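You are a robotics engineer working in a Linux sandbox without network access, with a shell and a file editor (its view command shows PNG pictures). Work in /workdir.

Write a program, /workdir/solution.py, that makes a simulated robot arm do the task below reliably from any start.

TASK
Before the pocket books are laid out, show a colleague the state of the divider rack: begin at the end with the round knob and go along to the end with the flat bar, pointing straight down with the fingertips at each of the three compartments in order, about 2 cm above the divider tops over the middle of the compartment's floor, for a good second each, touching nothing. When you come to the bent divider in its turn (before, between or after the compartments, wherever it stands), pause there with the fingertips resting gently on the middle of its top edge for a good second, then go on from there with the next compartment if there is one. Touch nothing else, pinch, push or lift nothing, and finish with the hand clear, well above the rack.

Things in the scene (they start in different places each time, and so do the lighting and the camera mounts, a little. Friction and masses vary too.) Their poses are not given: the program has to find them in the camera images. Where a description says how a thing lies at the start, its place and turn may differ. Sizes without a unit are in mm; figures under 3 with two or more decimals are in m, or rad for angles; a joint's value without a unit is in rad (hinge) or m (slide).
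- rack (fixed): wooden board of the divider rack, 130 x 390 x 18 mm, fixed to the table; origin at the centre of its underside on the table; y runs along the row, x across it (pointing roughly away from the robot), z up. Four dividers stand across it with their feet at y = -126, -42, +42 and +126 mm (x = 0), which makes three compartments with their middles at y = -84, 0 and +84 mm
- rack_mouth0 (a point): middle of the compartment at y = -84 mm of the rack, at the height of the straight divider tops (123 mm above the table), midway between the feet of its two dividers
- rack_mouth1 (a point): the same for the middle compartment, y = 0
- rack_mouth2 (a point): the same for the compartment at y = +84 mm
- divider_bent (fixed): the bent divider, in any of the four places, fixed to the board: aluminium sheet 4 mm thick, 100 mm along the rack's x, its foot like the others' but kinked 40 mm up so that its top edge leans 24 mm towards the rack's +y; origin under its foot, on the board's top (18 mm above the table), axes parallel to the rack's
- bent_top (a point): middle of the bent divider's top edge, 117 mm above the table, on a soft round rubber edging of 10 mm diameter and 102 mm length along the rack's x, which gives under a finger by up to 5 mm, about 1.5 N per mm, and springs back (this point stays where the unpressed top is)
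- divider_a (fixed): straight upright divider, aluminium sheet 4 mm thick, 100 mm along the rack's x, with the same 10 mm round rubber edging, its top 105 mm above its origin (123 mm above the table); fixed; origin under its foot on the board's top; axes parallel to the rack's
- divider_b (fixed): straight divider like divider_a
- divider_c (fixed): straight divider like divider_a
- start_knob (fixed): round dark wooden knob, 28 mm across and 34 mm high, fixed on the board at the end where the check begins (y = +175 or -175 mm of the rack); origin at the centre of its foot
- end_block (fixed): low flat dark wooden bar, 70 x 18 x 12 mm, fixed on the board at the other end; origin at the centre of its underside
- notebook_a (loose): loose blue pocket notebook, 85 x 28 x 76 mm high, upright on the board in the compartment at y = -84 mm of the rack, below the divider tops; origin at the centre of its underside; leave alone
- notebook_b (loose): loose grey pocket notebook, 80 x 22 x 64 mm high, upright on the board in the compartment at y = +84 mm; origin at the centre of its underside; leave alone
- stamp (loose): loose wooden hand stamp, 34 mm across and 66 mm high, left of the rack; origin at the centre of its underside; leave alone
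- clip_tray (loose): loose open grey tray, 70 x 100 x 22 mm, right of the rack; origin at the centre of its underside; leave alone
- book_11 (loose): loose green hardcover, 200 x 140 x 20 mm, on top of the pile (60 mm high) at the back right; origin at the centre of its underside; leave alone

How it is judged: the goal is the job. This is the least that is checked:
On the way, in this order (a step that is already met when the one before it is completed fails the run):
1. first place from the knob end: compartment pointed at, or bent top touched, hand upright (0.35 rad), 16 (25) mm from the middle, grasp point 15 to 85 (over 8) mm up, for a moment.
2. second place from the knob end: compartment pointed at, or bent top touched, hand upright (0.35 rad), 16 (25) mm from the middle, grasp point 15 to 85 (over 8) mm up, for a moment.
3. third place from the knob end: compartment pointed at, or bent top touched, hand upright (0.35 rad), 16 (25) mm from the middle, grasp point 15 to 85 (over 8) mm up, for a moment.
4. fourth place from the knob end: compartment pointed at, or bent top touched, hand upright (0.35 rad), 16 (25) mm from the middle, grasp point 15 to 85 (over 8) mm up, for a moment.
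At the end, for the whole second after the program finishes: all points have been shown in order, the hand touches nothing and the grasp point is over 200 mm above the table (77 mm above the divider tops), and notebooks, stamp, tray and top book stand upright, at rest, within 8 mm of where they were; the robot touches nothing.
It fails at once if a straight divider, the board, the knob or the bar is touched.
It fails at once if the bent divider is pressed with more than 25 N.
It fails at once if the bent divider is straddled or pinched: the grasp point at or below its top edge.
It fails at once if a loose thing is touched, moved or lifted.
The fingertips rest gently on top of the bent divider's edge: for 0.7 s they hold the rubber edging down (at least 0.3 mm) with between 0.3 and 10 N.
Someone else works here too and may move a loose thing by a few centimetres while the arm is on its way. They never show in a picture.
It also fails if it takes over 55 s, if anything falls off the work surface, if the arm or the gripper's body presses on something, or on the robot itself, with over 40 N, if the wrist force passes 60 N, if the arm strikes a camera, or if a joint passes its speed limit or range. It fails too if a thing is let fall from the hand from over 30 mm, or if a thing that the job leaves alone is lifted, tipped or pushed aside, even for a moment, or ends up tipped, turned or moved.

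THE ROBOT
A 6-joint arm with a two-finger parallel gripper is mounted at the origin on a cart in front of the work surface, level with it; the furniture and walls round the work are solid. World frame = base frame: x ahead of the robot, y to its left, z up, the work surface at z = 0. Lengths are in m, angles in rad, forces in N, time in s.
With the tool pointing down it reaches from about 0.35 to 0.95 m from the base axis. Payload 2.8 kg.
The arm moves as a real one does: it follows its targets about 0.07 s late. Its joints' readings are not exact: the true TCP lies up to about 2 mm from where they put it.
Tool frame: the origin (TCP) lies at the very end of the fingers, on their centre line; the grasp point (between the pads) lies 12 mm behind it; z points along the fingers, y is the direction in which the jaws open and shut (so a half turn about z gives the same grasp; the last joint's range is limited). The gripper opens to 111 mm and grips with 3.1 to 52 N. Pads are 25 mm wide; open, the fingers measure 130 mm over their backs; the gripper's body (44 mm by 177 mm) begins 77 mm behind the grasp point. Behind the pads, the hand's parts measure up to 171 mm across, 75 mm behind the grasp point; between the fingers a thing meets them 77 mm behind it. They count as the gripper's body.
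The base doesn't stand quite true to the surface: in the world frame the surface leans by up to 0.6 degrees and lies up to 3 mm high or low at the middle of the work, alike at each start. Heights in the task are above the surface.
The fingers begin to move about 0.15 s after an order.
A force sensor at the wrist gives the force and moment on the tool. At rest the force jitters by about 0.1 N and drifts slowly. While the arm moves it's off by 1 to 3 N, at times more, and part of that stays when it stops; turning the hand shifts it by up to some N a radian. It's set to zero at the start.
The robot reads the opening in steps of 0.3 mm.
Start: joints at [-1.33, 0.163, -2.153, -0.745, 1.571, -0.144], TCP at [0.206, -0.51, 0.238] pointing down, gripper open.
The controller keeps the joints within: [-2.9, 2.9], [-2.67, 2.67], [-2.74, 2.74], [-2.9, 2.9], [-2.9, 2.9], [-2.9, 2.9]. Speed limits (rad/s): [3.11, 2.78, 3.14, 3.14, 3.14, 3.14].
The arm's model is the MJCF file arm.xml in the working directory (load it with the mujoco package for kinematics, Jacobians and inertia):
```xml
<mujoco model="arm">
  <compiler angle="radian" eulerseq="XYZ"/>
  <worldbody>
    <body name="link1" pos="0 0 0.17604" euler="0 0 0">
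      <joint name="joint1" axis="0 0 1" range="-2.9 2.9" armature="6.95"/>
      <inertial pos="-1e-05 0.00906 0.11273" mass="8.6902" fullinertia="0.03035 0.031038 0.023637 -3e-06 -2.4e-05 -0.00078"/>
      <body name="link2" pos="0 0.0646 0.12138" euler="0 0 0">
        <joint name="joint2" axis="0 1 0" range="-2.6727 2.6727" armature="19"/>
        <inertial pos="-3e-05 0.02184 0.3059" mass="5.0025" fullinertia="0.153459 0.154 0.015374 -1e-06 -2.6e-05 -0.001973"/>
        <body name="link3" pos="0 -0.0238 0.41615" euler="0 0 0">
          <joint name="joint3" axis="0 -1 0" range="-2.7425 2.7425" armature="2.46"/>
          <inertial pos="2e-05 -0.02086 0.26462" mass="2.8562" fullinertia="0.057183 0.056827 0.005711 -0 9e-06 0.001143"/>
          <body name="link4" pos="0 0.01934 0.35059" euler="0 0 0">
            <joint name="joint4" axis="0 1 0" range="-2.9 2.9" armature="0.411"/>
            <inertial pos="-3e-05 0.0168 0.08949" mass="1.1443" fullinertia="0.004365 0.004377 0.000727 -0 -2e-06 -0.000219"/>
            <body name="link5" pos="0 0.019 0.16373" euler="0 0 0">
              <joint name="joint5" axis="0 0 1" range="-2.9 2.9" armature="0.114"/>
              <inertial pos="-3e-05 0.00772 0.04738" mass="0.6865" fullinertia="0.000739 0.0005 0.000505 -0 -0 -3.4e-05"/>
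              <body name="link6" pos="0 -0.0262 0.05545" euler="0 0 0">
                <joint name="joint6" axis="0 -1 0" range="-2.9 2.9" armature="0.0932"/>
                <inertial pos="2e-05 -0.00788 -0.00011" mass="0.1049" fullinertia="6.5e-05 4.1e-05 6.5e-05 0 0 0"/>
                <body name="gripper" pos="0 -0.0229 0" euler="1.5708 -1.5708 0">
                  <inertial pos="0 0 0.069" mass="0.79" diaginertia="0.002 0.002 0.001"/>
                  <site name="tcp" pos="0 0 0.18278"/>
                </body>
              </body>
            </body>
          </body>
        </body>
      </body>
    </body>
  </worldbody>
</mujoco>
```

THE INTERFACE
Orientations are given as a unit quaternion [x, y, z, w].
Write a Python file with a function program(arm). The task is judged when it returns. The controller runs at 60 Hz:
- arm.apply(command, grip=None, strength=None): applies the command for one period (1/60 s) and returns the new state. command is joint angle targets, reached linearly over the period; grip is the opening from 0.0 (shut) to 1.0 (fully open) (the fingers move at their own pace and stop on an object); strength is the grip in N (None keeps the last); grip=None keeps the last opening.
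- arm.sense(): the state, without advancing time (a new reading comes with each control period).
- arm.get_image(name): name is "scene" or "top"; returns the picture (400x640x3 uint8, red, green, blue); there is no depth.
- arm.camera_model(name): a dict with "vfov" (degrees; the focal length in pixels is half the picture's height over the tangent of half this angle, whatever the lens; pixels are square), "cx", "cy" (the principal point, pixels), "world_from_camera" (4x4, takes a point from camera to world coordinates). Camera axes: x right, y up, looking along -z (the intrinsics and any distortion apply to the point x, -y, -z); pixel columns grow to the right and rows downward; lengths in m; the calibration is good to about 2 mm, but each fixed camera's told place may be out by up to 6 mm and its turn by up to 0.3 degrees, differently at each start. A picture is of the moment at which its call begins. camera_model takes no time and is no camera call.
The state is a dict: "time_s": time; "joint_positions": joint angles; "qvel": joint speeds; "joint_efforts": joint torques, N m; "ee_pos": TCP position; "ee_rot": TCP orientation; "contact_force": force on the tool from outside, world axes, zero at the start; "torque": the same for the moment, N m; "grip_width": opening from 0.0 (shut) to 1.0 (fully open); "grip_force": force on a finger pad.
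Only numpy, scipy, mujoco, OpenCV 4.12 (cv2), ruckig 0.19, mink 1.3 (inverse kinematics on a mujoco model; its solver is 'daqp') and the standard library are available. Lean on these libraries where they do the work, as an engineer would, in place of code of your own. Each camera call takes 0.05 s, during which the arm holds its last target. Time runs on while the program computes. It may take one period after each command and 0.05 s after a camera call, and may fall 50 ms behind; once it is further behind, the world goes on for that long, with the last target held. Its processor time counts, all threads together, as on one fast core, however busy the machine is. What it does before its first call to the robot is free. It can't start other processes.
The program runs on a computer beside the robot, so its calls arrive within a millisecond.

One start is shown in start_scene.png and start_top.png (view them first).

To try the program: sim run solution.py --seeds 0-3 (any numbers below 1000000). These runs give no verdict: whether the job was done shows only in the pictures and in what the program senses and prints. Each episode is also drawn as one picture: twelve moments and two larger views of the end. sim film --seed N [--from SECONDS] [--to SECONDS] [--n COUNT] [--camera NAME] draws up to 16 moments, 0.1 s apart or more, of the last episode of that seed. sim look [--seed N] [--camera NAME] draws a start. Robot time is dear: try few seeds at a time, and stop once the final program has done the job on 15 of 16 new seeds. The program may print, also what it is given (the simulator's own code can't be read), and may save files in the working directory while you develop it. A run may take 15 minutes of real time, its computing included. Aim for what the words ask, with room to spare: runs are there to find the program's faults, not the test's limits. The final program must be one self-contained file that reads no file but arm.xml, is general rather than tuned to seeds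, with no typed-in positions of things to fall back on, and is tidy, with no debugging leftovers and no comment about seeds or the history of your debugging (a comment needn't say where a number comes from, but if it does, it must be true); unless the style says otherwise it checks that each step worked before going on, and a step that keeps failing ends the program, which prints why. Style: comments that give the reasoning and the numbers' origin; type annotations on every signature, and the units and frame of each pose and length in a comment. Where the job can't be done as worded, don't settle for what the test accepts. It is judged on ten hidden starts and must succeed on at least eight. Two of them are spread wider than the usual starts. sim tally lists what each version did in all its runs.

```bash
cd /workdir; ls -la; sim --help; nproc
```

View /workdir/start_scene.png

View /workdir/start_top.png

```text
total 628
drwxr-xr-x  3 agent agent   4096 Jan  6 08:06 .
drwxr-xr-x 23 root  root    4096 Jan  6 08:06 ..
-rw-r--r--  1 agent agent   2086 Jan  1  1970 arm.xml
drwxr-xr-x  2 agent agent   4096 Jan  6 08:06 pics
-rw-r--r--  1 agent agent 252205 Jan  1  1970 start_scene.png
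-rw-r--r--  1 agent agent 370876 Jan  1  1970 start_top.png
usage: sim [-h] {run,look,film,tally} ...

positional arguments:
  {run,look,film,tally}

options:
  -h, --help            show this help message and exit
4
```

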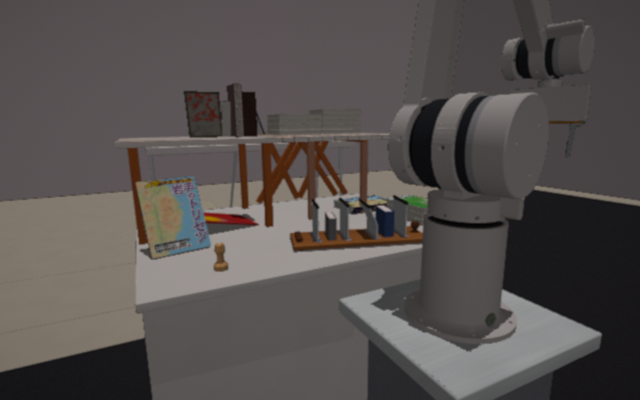

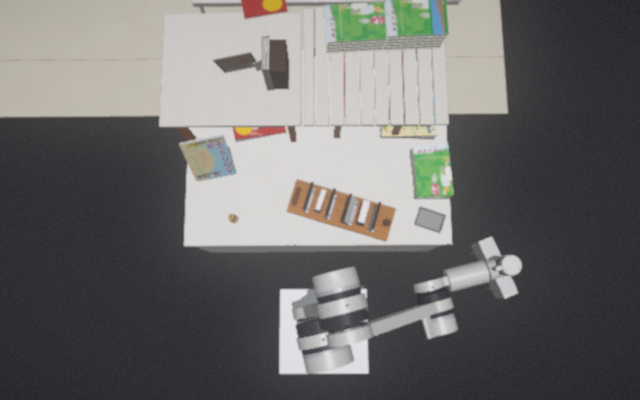

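```bash
cd /workdir; sim run --help; sim look --help; sim film --help; mkdir -p data; cat > grab.py <<'E'
import numpy as np, pickle, time, os
def program(arm):
    d={'cam':{n:arm.camera_model(n) for n in('scene','top')},'st':arm.sense()}
    d['img']={n:[arm.get_image(n) for _ in range(4)] for n in('scene','top')}
    print(d['cam'],d['st'])
    i=len(os.listdir('data'))
    pickle.dump(d,open(f'data/g{i}.pkl','wb'))
E
sim run grab.py --seeds 0-1; ls data pics
```

```text
usage: sim run [-h] [--seeds SEEDS] [--film] program

positional arguments:
  program

options:
  -h, --help     show this help message and exit
  --seeds SEEDS
  --film
usage: sim look [-h] [--seed SEED] [--camera CAMERA]

options:
  -h, --help       show this help message and exit
  --seed SEED
  --camera CAMERA
usage: sim film [-h] [--seed SEED] [--from START] [--to STOP] [--n N]
                [--camera CAMERA]

options:
  -h, --help       show this help message and exit
  --seed SEED
  --from START
  --to STOP
  --n N
  --camera CAMERA
seed 0: ran (1.7 s)
  peaks (forces smoothed over 0.04 s; joint_speed as a share of its limit): {'wrist_N': 0.02, 'joint_speed': 0.0}
  printed:
    {'scene': {'vfov': 57.848934259397005, 'cx': 316.00108496719724, 'cy': 201.26001973654073, 'world_from_camera': array([[-0.45761605,  0.17993544, -0.870753  , -0.41215735],
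           [-0.88861758, -0.1264336 ,  0.44087793,  0.45196513],
           [-0.03076287,  0.97551924,  0.21775184,  0.31557685],
           [ 0.        ,  0.        ,  0.        ,  1.        ]])}, 'top': {'vfov': 40.653672791893186, 'cx': 318.0028904359073, 'cy': 195.8793047495031, 'world_from_camera': array([[ 0.00258083,  0.98303684, -0.18339005,  0.1535156 ],
           [-0.99999316,  0.00205136, -0.00307677,  0.02935501],
           [-0.00264838,  0.18339674,  0.98303541,  2.00403798],
           [ 0.        ,  0.        ,  0.        ,  1.        ]])}} {'time_s': 0.0, 'joint_positions': array([-1.33041867,  0.16307098, -2.15379549, -0.74448494,  1.57079966,
           -0.14444806]), 'qvel': array([ 0.00110367, -0.00061659, -0.00237225, -0.00066062, -0.00192905,
           -0.00014682]), 'joint_efforts': array([ 3.21695271e-02, -2.27832847e+01,  2.23886381e+01, -4.38552566e+00,
           -1.90979252e-03,  6.70578144e-03]), 'ee_pos': array([ 0.20633552, -0.50935649,  0.23785614]), 'ee_rot': array([ 8.29275810e-01, -5.58838977e-01, -5.85562534e-04, -5.34175117e-04]), 'contact_force': array([0., 0., 0.]), 'torque': array([-4.32450013e-05, -6.08470984e-04,  3.68070426e-04]), 'grip_force': 0.0, 'grip_width': 1.000540735400144}
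seed 1: ran (1.7 s)
  peaks (forces smoothed over 0.04 s; joint_speed as a share of its limit): {'wrist_N': 0.02, 'joint_speed': 0.0}
  printed:
    {'scene': {'vfov': 57.848934259397005, 'cx': 316.00108496719724, 'cy': 201.26001973654073, 'world_from_camera': array([[-0.43211474,  0.19636147, -0.88018125, -0.395976  ],
           [-0.90178321, -0.10273575,  0.41980044,  0.47033783],
           [-0.00799345,  0.97513463,  0.22146911,  0.31826734],
           [ 0.        ,  0.        ,  0.        ,  1.        ]])}, 'top': {'vfov': 40.653672791893186, 'cx': 318.0028904359073, 'cy': 195.8793047495031, 'world_from_camera': array([[-1.90545976e-02,  9.85784781e-01, -1.66928992e-01,
             1.53274592e-01],
           [-9.99809024e-01, -1.95117323e-02, -1.09873107e-03,
             1.86848305e-02],
           [-4.34018617e-03,  1.66876177e-01,  9.85968308e-01,
             1.99950676e+00],
           [ 0.00000000e+00,  0.00000000e+00,  0.00000000e+00,
             1.00000000e+00]])}} {'time_s': 0.0, 'joint_positions': array([-1.33039636,  0.16309143, -2.15382661, -0.74450715,  1.57080597,
           -0.14438904]), 'qvel': array([-0.00047676,  0.0004975 , -0.00203517,  0.00019544,  0.00246881,
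            0.00184732]), 'joint_efforts': array([ 3.57802329e-02, -2.28051186e+01,  2.23968790e+01, -4.38305294e+00,
            1.64895605e-02,  1.55510231e-02]), 'ee_pos': array([ 0.20634576, -0.50934116,  0.23783506]), 'ee_rot': array([ 8.29265543e-01, -5.58854192e-01, -5.94330303e-04, -5.46353104e-04]), 'contact_force': array([0., 0., 0.]), 'torque': array([0.00705252, 0.00470141, 0.00265747]), 'grip_force': 0.0, 'grip_width': 1.000540735400144}
2 run
data:
g0.pkl
g1.pkl

pics:
```

```bash
cd /workdir; for s in 2 3 4 5; do sim look --seed $s; done; ls . pics; cat > v.py <<'E'
import pickle,cv2,numpy as np
rows=[]
for i in range(2):
    d=pickle.load(open(f'data/g{i}.pkl','rb'))
    s=np.mean(d['img']['scene'],0);t=np.mean(d['img']['top'],0)
    print(np.std(np.array(d['img']['top'],float),0).mean(),np.std(np.array(d['img']['scene'],float),0).mean())
    rows.append(np.hstack([cv2.resize(s[170:280,270:450],None,fx=5,fy=5,interpolation=cv2.INTER_CUBIC),cv2.resize(t[150:260,250:430],None,fx=5,fy=5,interpolation=cv2.INTER_CUBIC)]))
cv2.imwrite('v.png',np.vstack(rows).clip(0,255).astype('u1')[...,::-1])
E
python3 v.py
```

View /workdir/v.png

```text
picture: /workdir/pics/look_1.png
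picture: /workdir/pics/look_2.png
picture: /workdir/pics/look_3.png
picture: /workdir/pics/look_4.png
.:
arm.xml
data
grab.py
pics
start_scene.png
start_top.png

pics:
look_1.png
look_2.png
look_3.png
look_4.png
1.5390514051922446 0.4066097310070034
1.4924298990418783 0.390139553233614
```

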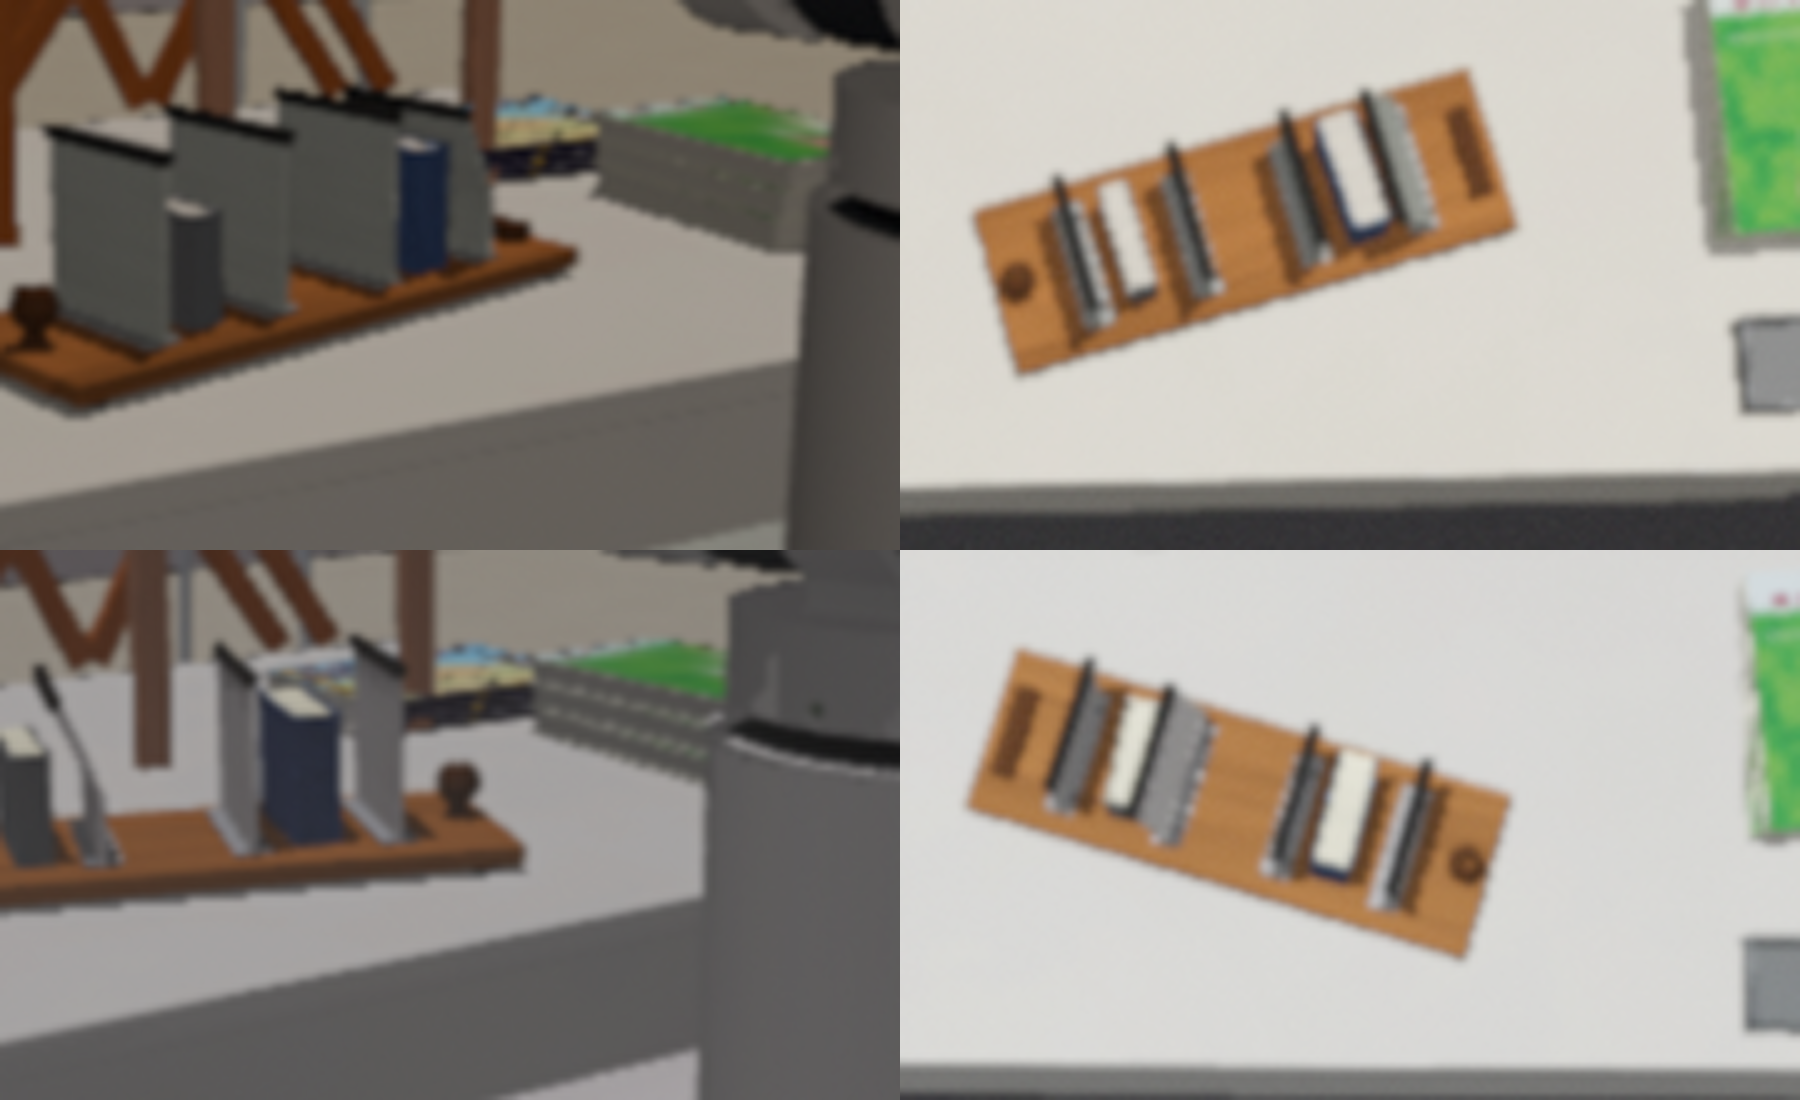

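View /workdir/pics/look_1.png

View /workdir/pics/look_2.png

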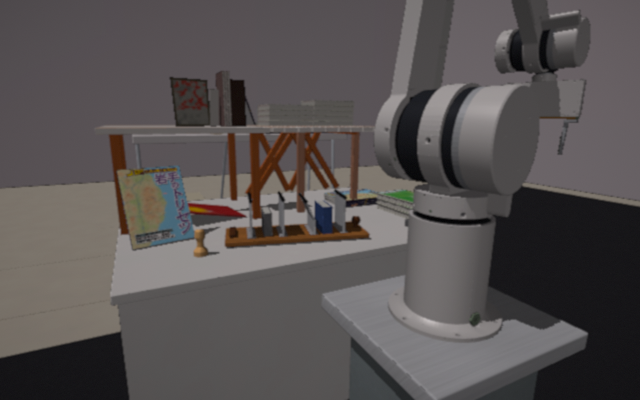

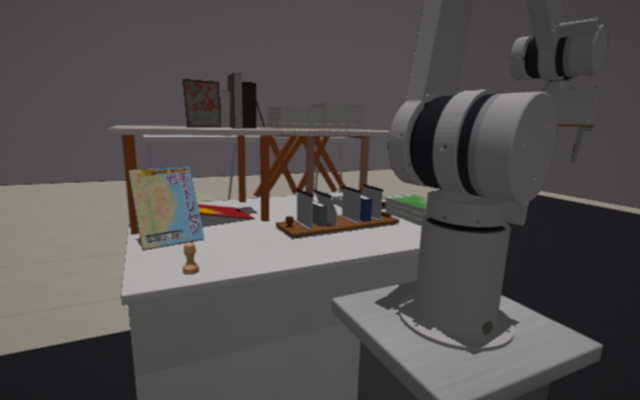

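```bash
cd /workdir; cat > probe.py <<'E'
import numpy as np, pickle, os, mujoco, mink
from scipy.spatial.transform import Rotation as R, Slerp
m=mujoco.MjModel.from_xml_path('arm.xml'); cfg=mink.Configuration(m)
task=mink.FrameTask('tcp','site',1.0,0.5)
def ik(q,p,r):
    cfg.update(q); task.set_target(mink.SE3.from_rotation_and_translation(mink.SO3.from_matrix(r.as_matrix()),p))
    for _ in range(3): cfg.integrate_inplace(mink.solve_ik(cfg,[task],1.0,'daqp',1e-8),1.0)
    return cfg.q.copy()
def down(yaw): return R.from_euler('z',yaw)*R.from_euler('x',np.pi)
def program(arm):
    s=arm.sense(); S=dict(q=s['joint_positions'],p=s['ee_pos'],r=R.from_quat(s['ee_rot']))
    d={'cam':{n:arm.camera_model(n) for n in('scene','top')},'shots':[],'log':[]}
    def hold(t,g=None):
        for _ in range(int(t*60)): d['log'].append(arm.apply(S['q'],g))
    def move(p,r,T,g=None):
        p=np.array(p,float);p0=S['p'];sl=Slerp([0,1],R.concatenate([S['r'],r]))
        for u in np.linspace(0,1,int(T*60)):
            u=min(1,u**3*(10-15*u+6*u*u)); S['q']=ik(S['q'],p0+(p-p0)*u,sl(u)); d['log'].append(arm.apply(S['q'],g))
        S['p']=p;S['r']=r
    def shot(tag):
        d['shots'].append(dict(tag=tag,st=arm.sense(),**{n:[arm.get_image(n) for _ in range(2)] for n in('scene','top')}))
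        print(tag,S['q'].round(2),(arm.sense()['ee_pos']-S['p']).round(4),arm.sense()['contact_force'].round(2))
    shot('start')
    move([.45,-.1,.26],down(-np.pi/2),2.5);hold(.5);shot('open');hold(1.5,0);shot('shut')
    for y in(0,.12):
        move([.55,y,.24],R.from_euler('x',1.1)*down(-np.pi/2),2.5,1);hold(.6);shot('t open');hold(1.3,.5);shot('t half');hold(1.3,0);shot('t shut')
    move([.45,0,.26],down(-np.pi/2),2.5);hold(1)
    move([.45,0,.22],down(-np.pi/2),1);hold(1)
    move([.45,0,.21],down(-np.pi/2),3);hold(1)
    for k in range(5): move([.45,0,.209-k*.001],down(-np.pi/2),.2);hold(.4)
    shot('low')
    pickle.dump(d,open(f'data/p{len(os.listdir("data"))}.pkl','wb'))
E
sim run probe.py --seeds 2; ls data pics
```

```text
seed 2: ran (31.78 s, 0.08 s of it while the program computed)
  peaks (forces smoothed over 0.04 s; joint_speed as a share of its limit): {'wrist_N': 0.65, 'joint_speed': 0.34}
  printed:
    start [-1.33  0.16 -2.15 -0.74  1.57 -0.14] [-0. -0. -0.] [-0.13 -0.16 -0.25]
    open [-0.39 -0.09 -2.34 -0.68  1.57  1.18] [-0. -0.  0.] [-0.13 -0.4   0.  ]
    shut [-0.39 -0.09 -2.34 -0.68  1.57  1.18] [-0. -0. -0.] [ 0.14 -0.36  0.13]
    t open [-0.49  0.32 -1.85  0.15  2.47  0.7 ] [ 0.     -0.0007  0.0001] [ 0.07 -0.13 -0.41]
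    t half [-0.49  0.32 -1.85  0.15  2.47  0.7 ] [-0.      0.0002  0.0001] [-0.07 -0.22 -0.27]
    t shut [-0.49  0.32 -1.85  0.15  2.47  0.7 ] [0.     0.0001 0.    ] [ 0.17 -0.31 -0.44]
    t open [-0.3   0.27 -2.07 -0.25  2.59  0.97] [ 0. -0.  0.] [ 0.12 -0.2  -0.39]
    t half [-0.3   0.27 -2.07 -0.25  2.59  0.97] [ 0. -0.  0.] [-0.01 -0.04 -0.27]
    t shut [-0.3   0.27 -2.07 -0.25  2.59  0.97] [ 0. -0.  0.] [ 0.1  -0.25 -0.71]
    low [-0.18  0.02 -2.46 -0.91  1.57  1.39] [-0.0003 -0.0002 -0.0005] [-0.11 -0.45 -0.15]
seed 2 drawn, picture: /workdir/pics/film_3_2.png
1 run
data:
g0.pkl
g1.pkl
p2.pkl

pics:
film_3_2.png
look_1.png
look_2.png
look_3.png
look_4.png
```

```bash
cd /workdir; cat > u.py <<'E'
import pickle,cv2,numpy as np
def proj(c,P):
    T=c['world_from_camera'];q=(np.asarray(P)-T[:3,3])@T[:3,:3];f=200/np.tan(np.radians(c['vfov'])/2)
    return np.stack([c['cx']+f*q[...,0]/-q[...,2],c['cy']-f*q[...,1]/-q[...,2]],-1)
def crop(im,uv,h,k):
    u,v=np.round(uv).astype(int)
    c=cv2.resize(np.float32(im[v-h:v+h,u-h:u+h]),None,fx=k,fy=k,interpolation=cv2.INTER_CUBIC).clip(0,255).astype('u1')
    p=((uv-[u-h,v-h]+.5)*k).astype(int); cv2.drawMarker(c,tuple(map(int,p)),(255,0,0),0,8)
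    return c
E
cat > v.py <<'E'
from u import *
d=pickle.load(open('data/p2.pkl','rb'))
rows=[]
for n in('top','scene'):
    rows.append(np.hstack([crop(np.mean(s[n],0)*(1.5 if n=='scene' else 1),proj(d['cam'][n],s['st']['ee_pos']),50,5) for s in [d['shots'][i] for i in(1,2,3,5)]]))
cv2.imwrite('v.png',np.vstack(rows)[...,::-1])
E
python3 v.py
```

View /workdir/v.png

View /workdir/pics/film_3_2.png

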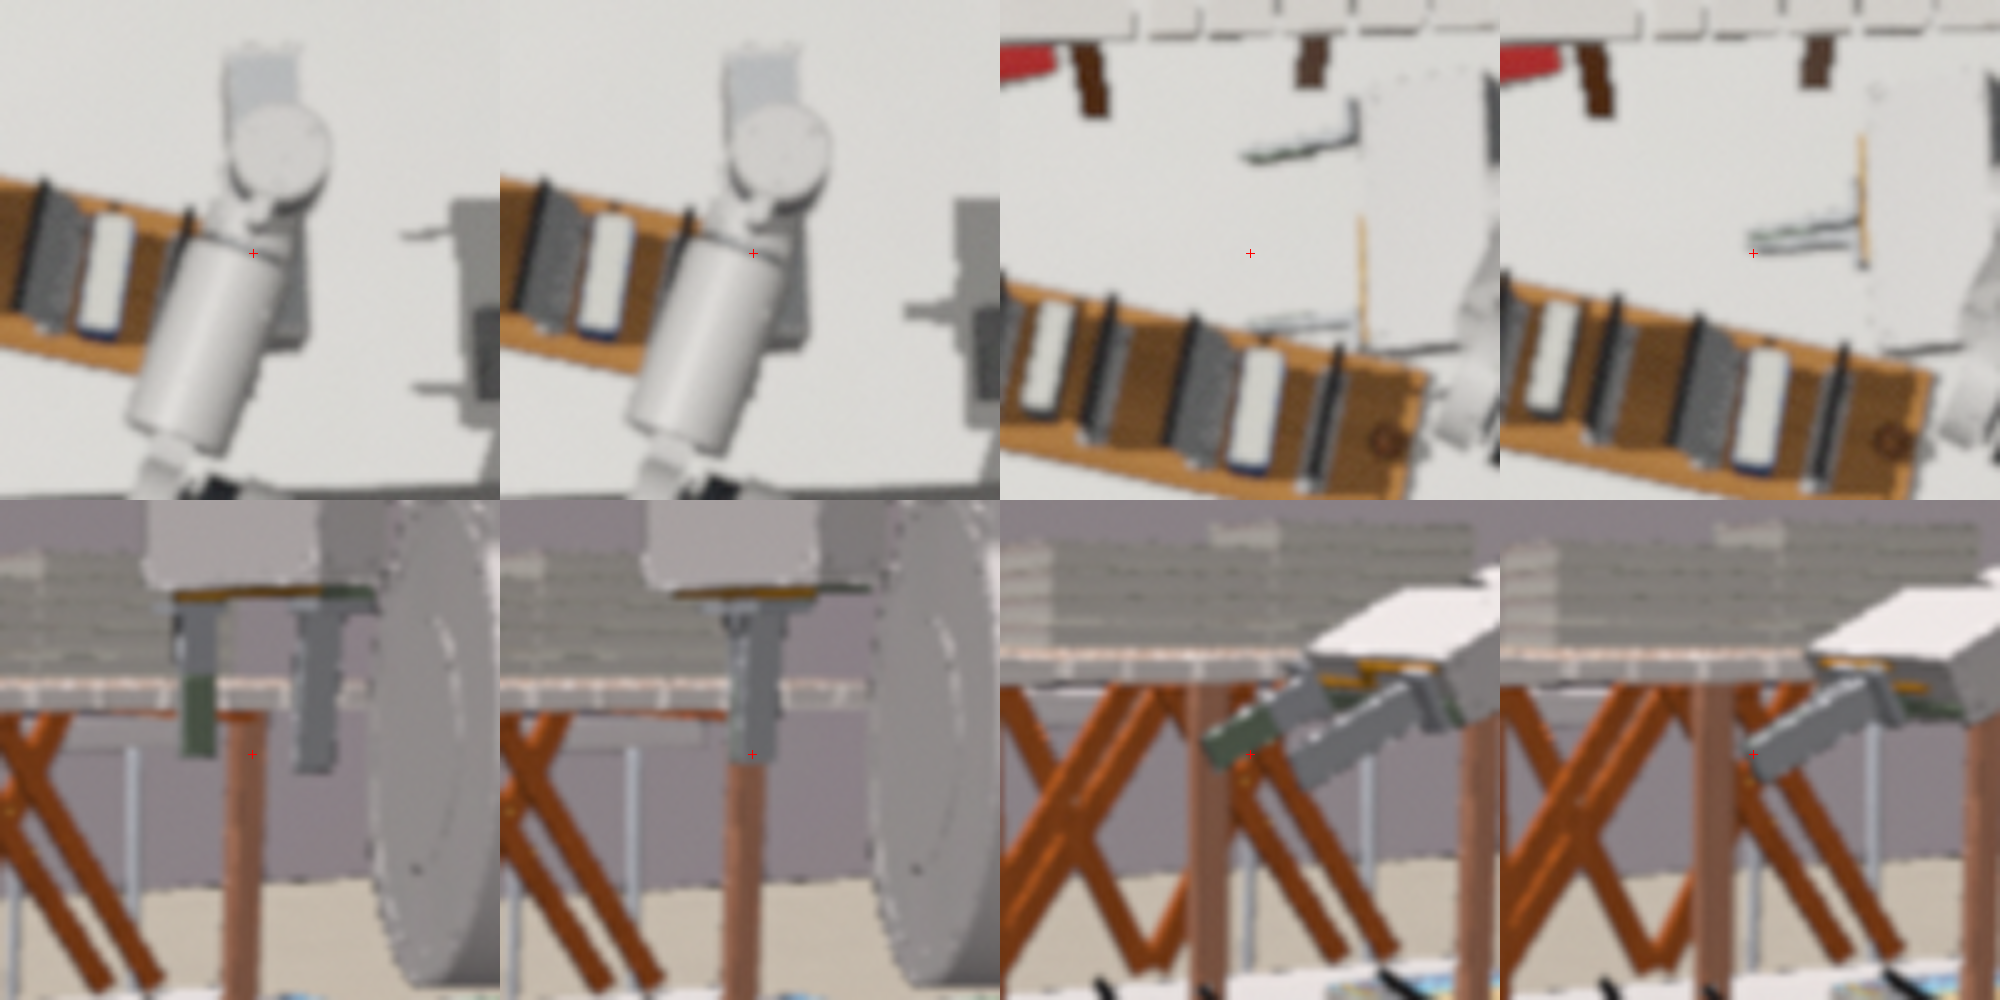

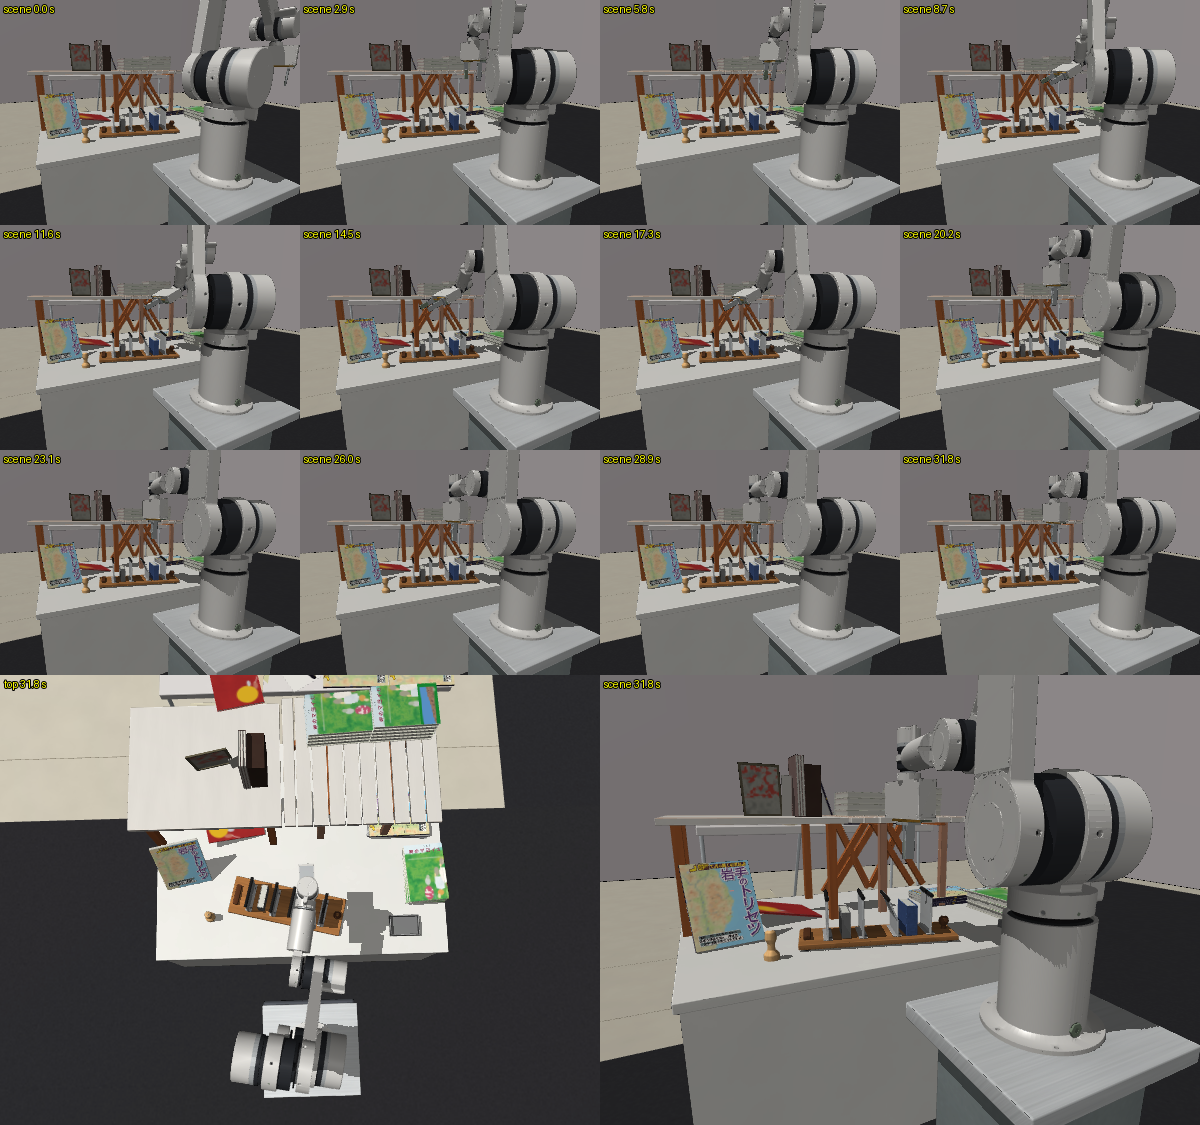

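```bash
cd /workdir; cat > k.py <<'E'
from u import *
import mujoco
from scipy.optimize import least_squares
m=mujoco.MjModel.from_xml_path('arm.xml');D=mujoco.MjData(m)
def fk(q):
    D.qpos[:]=q;mujoco.mj_kinematics(m,D);return D.site_xpos[0].copy(),D.site_xmat[0].reshape(3,3).copy()
if __name__=='__main__':
  d=pickle.load(open('data/p2.pkl','rb'));C=d['cam']['top']['world_from_camera'][:3,3]
  for P in([.10,-.44,.25],[.14,.44,.25]):
    for q6 in(-1,2):
      def res(q):
        p,r=fk(q);v=C-p;v/=np.linalg.norm(v)
        return np.r_[p-P,v@r[:,1],v@r[:,2],(q[1]-q[2]+q[3]-2.2)]
      s=least_squares(res,[np.arctan2(P[1],P[0])+.3,.2,-2.2,-.3,0,q6]);p,r=fk(s.x);print(s.x.round(2),s.cost,r.round(2).tolist(),D.xpos[3:].round(2).tolist())
  import matplotlib;matplotlib.use('Agg');import matplotlib.pyplot as plt
  L=d['log'];t=[s['time_s'] for s in L];f,a=plt.subplots(3,figsize=(16,10))
  a[0].plot(t,[s['contact_force'] for s in L]);a[1].plot(t,[s['torque'] for s in L]);a[2].plot(t[-500:],[s['ee_pos']-[.45,0,.21] for s in L[-500:]]);plt.savefig('v.png')
E
python3 k.py
```

```text
[-1.01  0.38 -2.57 -0.76 -0.22 -0.75] 5.506652923099534e-19 [[-0.02, 0.65, -0.76], [-0.25, -0.74, -0.62], [-0.97, 0.17, 0.18]] [[0.12, -0.11, 0.68], [0.17, -0.15, 0.34], [0.25, -0.26, 0.24], [0.26, -0.31, 0.21], [0.24, -0.33, 0.22]]
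[-1.01  0.38 -2.57 -0.76 -0.22  2.39] 5.502050448730773e-19 [[0.02, -0.65, -0.76], [0.25, 0.74, -0.62], [0.97, -0.17, 0.18]] [[0.12, -0.11, 0.68], [0.17, -0.15, 0.34], [0.25, -0.26, 0.24], [0.26, -0.31, 0.21], [0.24, -0.33, 0.22]]
[ 1.6   0.28 -2.44 -0.52 -0.01 -0.71] 8.346043244472998e-26 [[0.0, -0.04, 1.0], [0.23, 0.97, 0.04], [-0.97, 0.23, 0.01]] [[-0.04, 0.11, 0.7], [-0.07, 0.26, 0.38], [-0.09, 0.39, 0.28], [-0.07, 0.43, 0.25], [-0.04, 0.43, 0.25]]
[ 1.6   0.28 -2.44 -0.52 -0.01  2.44] 9.427145851472003e-26 [[-0.0, 0.04, 1.0], [-0.23, -0.97, 0.04], [0.97, -0.23, 0.01]] [[-0.04, 0.11, 0.7], [-0.07, 0.26, 0.38], [-0.09, 0.39, 0.28], [-0.07, 0.43, 0.25], [-0.04, 0.43, 0.25]]
Traceback (most recent call last):
  File "/workdir/k.py", line 15, in <module>
    import matplotlib;matplotlib.use('Agg');import matplotlib.pyplot as plt
    ^^^^^^^^^^^^^^^^^
ModuleNotFoundError: No module named 'matplotlib'
```

```bash
cd /workdir; cat > probe2.py <<'E'
import numpy as np, pickle, os
def program(arm):
    s=arm.sense(); S=dict(q=s['joint_positions'])
    d={'cam':{n:arm.camera_model(n) for n in('scene','top')},'shots':[],'log':[]}
    def hold(t,g=None):
        for _ in range(int(t*60)): d['log'].append(arm.apply(S['q'],g))
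    def move(q,T,g=None):
        q=np.array(q);q0=S['q']
        for u in np.linspace(0,1,int(T*60)):
            u=min(1,u**3*(10-15*u+6*u*u)); S['q']=q0+(q-q0)*u; d['log'].append(arm.apply(S['q'],g))
    def shot(tag):
        d['shots'].append(dict(tag=tag,st=arm.sense(),**{n:[arm.get_image(n) for _ in range(2)] for n in('scene','top')}))
    shot('start')
    move([-1.01,0.38,-2.57,-0.76,-0.22,-0.75],2);hold(.5);shot('r');hold(1.3,0);shot('r0')
    move([1.6,0.28,-2.44,-0.52,-0.01,-0.71],3.5,1);hold(.5);shot('l');hold(1.3,0);shot('l0')
    pickle.dump(d,open(f'data/p{len(os.listdir("data"))}.pkl','wb'))
E
sim run probe2.py --seeds 3; cat > v.py <<'E'
from u import *
d=pickle.load(open('data/p2.pkl','rb'))
for s in d['log'][-620::12]: print(round(s['time_s'],2),s['contact_force'].round(2),((s['ee_pos']-[.45,0,.21])*1e3).round(2))
d=pickle.load(open('data/p3.pkl','rb'))
n='top'
c=[crop(np.mean(s[n],0),proj(d['cam'][n],s['st']['ee_pos']),55,7) for s in d['shots'][1:]]
cv2.imwrite('v.png',np.vstack([np.hstack(c[:2]),np.hstack(c[2:])])[...,::-1])
E
python3 v.py
```

View /workdir/v.png

```text
seed 3: ran (11.4 s)
  peaks (forces smoothed over 0.04 s; joint_speed as a share of its limit): {'wrist_N': 0.76, 'joint_speed': 0.54}
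seed 3 drawn, picture: /workdir/pics/film_4_3.png
1 run
19.88 [-1.13  0.28  0.31] [ 2.83  2.83 50.44]
20.08 [-0.25 -0.13 -0.03] [ 0.31  0.27 50.15]
20.28 [-0.26 -0.24 -0.41] [ 2.000e-02 -9.000e-02  5.002e+01]
20.48 [-0.06 -0.13 -0.15] [-1.000e-02 -1.000e-01  4.998e+01]
20.68 [-0.11 -0.2  -0.1 ] [ 1.000e-02 -9.000e-02  5.001e+01]
20.88 [-0.25 -0.12 -0.13] [-1.000e-02 -1.100e-01  4.999e+01]
21.08 [-0.06 -0.04 -0.13] [ 0.   -0.11 50.02]
21.28 [-0.31 -0.27 -0.17] [-0.  -0.1 50. ]
21.48 [-0.27 -0.11  0.32] [ 0.41 -0.18 50.08]
21.68 [-1.33 -0.2   1.32] [ 0.37 -0.17 39.28]
21.88 [ 0.43 -1.63  0.98] [-0.25 -0.07 21.62]
22.08 [ 0.4  -0.37  0.04] [-0.33  0.46 11.05]
22.28 [-0.2  -0.01  0.4 ] [-0.05  0.4   9.64]
22.48 [ 0.09 -0.11  0.03] [-0.06  0.41  9.63]
22.68 [-0.2   0.08  0.37] [-0.05  0.39  9.64]
22.88 [ 0.05 -0.15  0.12] [-0.04  0.41  9.64]
23.08 [ 0.05 -0.01 -0.05] [-0.04  0.4   9.64]
23.28 [-0.22 -0.18  0.42] [-0.05  0.4   9.65]
23.48 [-0.14 -0.13  0.22] [-0.06  0.38  9.63]
23.68 [ 0.03 -0.05  0.29] [-0.05  0.39  9.63]
23.88 [ 0.19 -0.13  0.3 ] [ 0.4   0.33 10.09]
24.08 [ 0.01 -0.1   0.28] [0.08 0.37 9.8 ]
24.28 [-0.13 -0.4   0.13] [0.28 0.35 9.38]
24.48 [-0.17 -0.21  0.5 ] [0.01 0.39 6.98]
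24.68 [-0.11 -0.23 -0.05] [0.01 0.4  5.61]
24.88 [-0.07  0.03  0.2 ] [0.01 0.4  4.32]
25.08 [ 0.08 -0.34 -0.13] [0.   0.39 3.09]
25.28 [-0.13 -0.33 -0.01] [-0.   -0.15  2.  ]
25.48 [-0.38 -0.25 -0.03] [-0.03 -0.22  1.13]
25.68 [-0.18 -0.19  0.06] [-0.   -0.22  0.53]
25.88 [ 0.13 -0.22 -0.06] [-0.01 -0.23  0.16]
26.08 [-0.12 -0.51  0.26] [ 0.01 -0.23  0.02]
26.28 [-0.03 -0.09  0.02] [-0.01 -0.22 -0.01]
26.48 [-0.05 -0.26  0.18] [-0.01 -0.22 -0.02]
26.68 [-0.13 -0.38  0.35] [ 0.01 -0.22  0.02]
26.88 [-0.05 -0.47  0.28] [ 0.01 -0.22  0.02]
27.08 [-0.05 -0.28  0.11] [-0.   -0.22  0.01]
27.28 [-0.02 -0.14  0.02] [ 0.03 -0.23  0.04]
27.48 [-0.15 -0.52 -0.18] [-0.18 -0.19 -1.28]
27.68 [ 0.07 -0.21  0.19] [-0.23 -0.19 -1.49]
27.88 [-0.15 -0.43  0.12] [-0.23 -0.19 -1.49]
28.08 [-0.09 -0.15  0.34] [ 0.6  -0.33 -1.18]
28.28 [-0.25 -0.24  0.09] [-0.06 -0.21 -2.02]
28.48 [-0.14 -0.09  0.29] [-0.07 -0.22 -2.01]
28.68 [ 0.49 -0.26 -0.21] [-0.2  -0.19 -3.27]
28.88 [-0.14 -0.2   0.22] [-0.26 -0.19 -3.51]
29.08 [ 0.06 -0.54  0.42] [-0.25 -0.18 -3.5 ]
29.28 [-0.23 -0.23 -0.23] [ 0.5  -0.31 -3.28]
29.48 [-0.34 -0.3   0.15] [-0.04 -0.23 -4.  ]
29.68 [-0.3  -0.19 -0.17] [-0.05 -0.21 -4.01]
29.88 [-0.38 -0.51 -0.32] [-0.22 -0.19 -5.28]
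30.08 [-0.58 -0.17  0.08] [-0.27 -0.17 -5.51]
```

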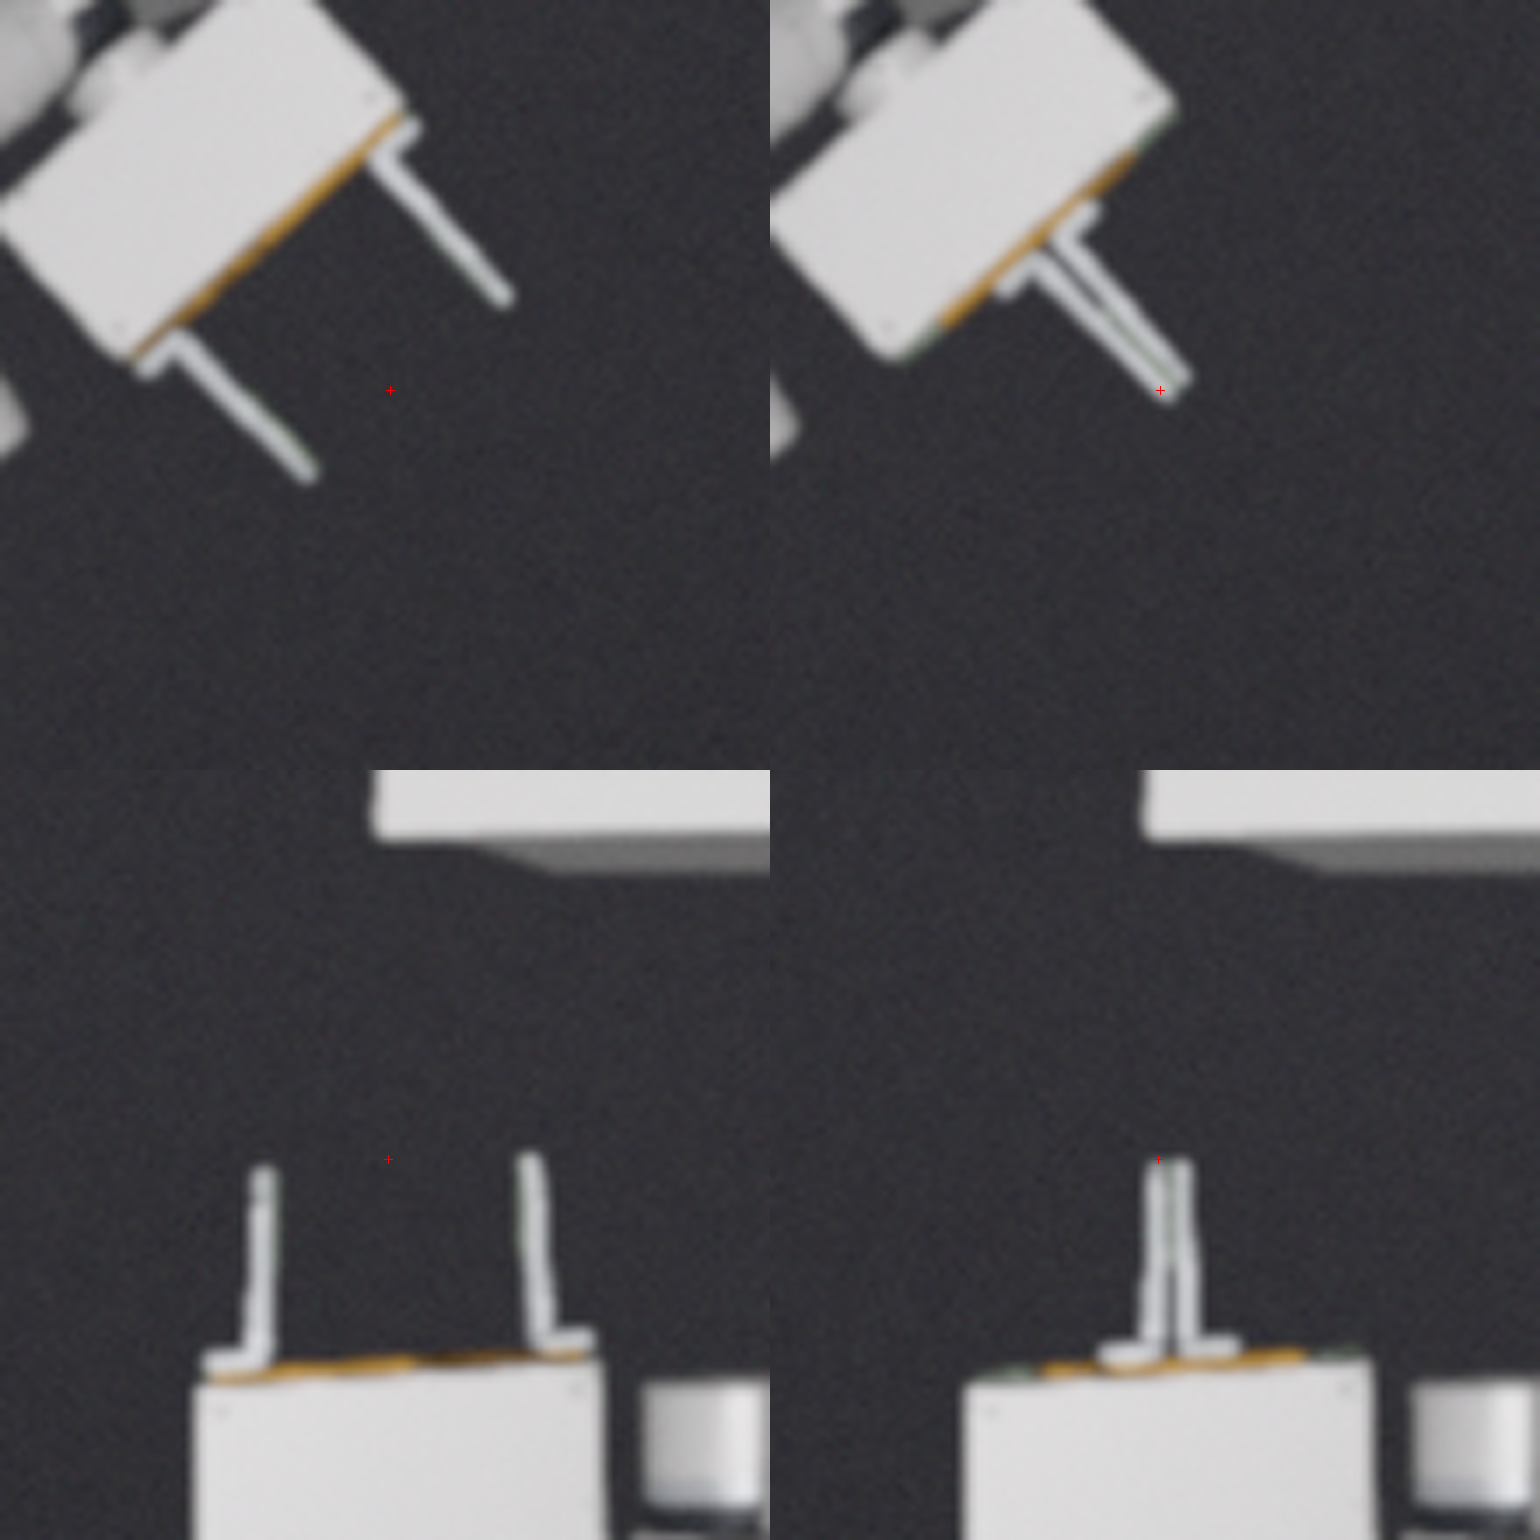

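```bash
cd /workdir; for s in $(seq 100 123); do f=$(sim look --seed $s --camera top | awk '{print $2}'); cp $f data/look$s.png; done; cat > v.py <<'E'
from u import *
ims=[cv2.imread(f'data/look{s}.png')[100:280,165:475] for s in range(100,124)]
cv2.imwrite('v.png',np.vstack([np.hstack(ims[i:i+6]) for i in range(0,24,6)]))
d=pickle.load(open('data/p2.pkl','rb'))
for x in(.68,.7,.72,.74):
  for z in(.26,.28,.3): print(x,z,proj(d['cam']['top'],[x,.5,z]).round(),proj(d['cam']['scene'],[x,.5,z]).round())
E
python3 v.py
```

View /workdir/v.png

```text
0.68 0.26 [176. 138.] [115. 142.]
0.68 0.28 [175. 137.] [114. 134.]
0.68 0.3 [173. 135.] [113. 127.]
0.7 0.26 [177. 133.] [115. 142.]
0.7 0.28 [175. 131.] [114. 134.]
0.7 0.3 [173. 129.] [113. 126.]
0.72 0.26 [177. 127.] [116. 141.]
0.72 0.28 [175. 125.] [115. 134.]
0.72 0.3 [173. 123.] [114. 126.]
0.74 0.26 [177. 121.] [116. 141.]
0.74 0.28 [175. 119.] [115. 133.]
0.74 0.3 [174. 118.] [114. 126.]
```

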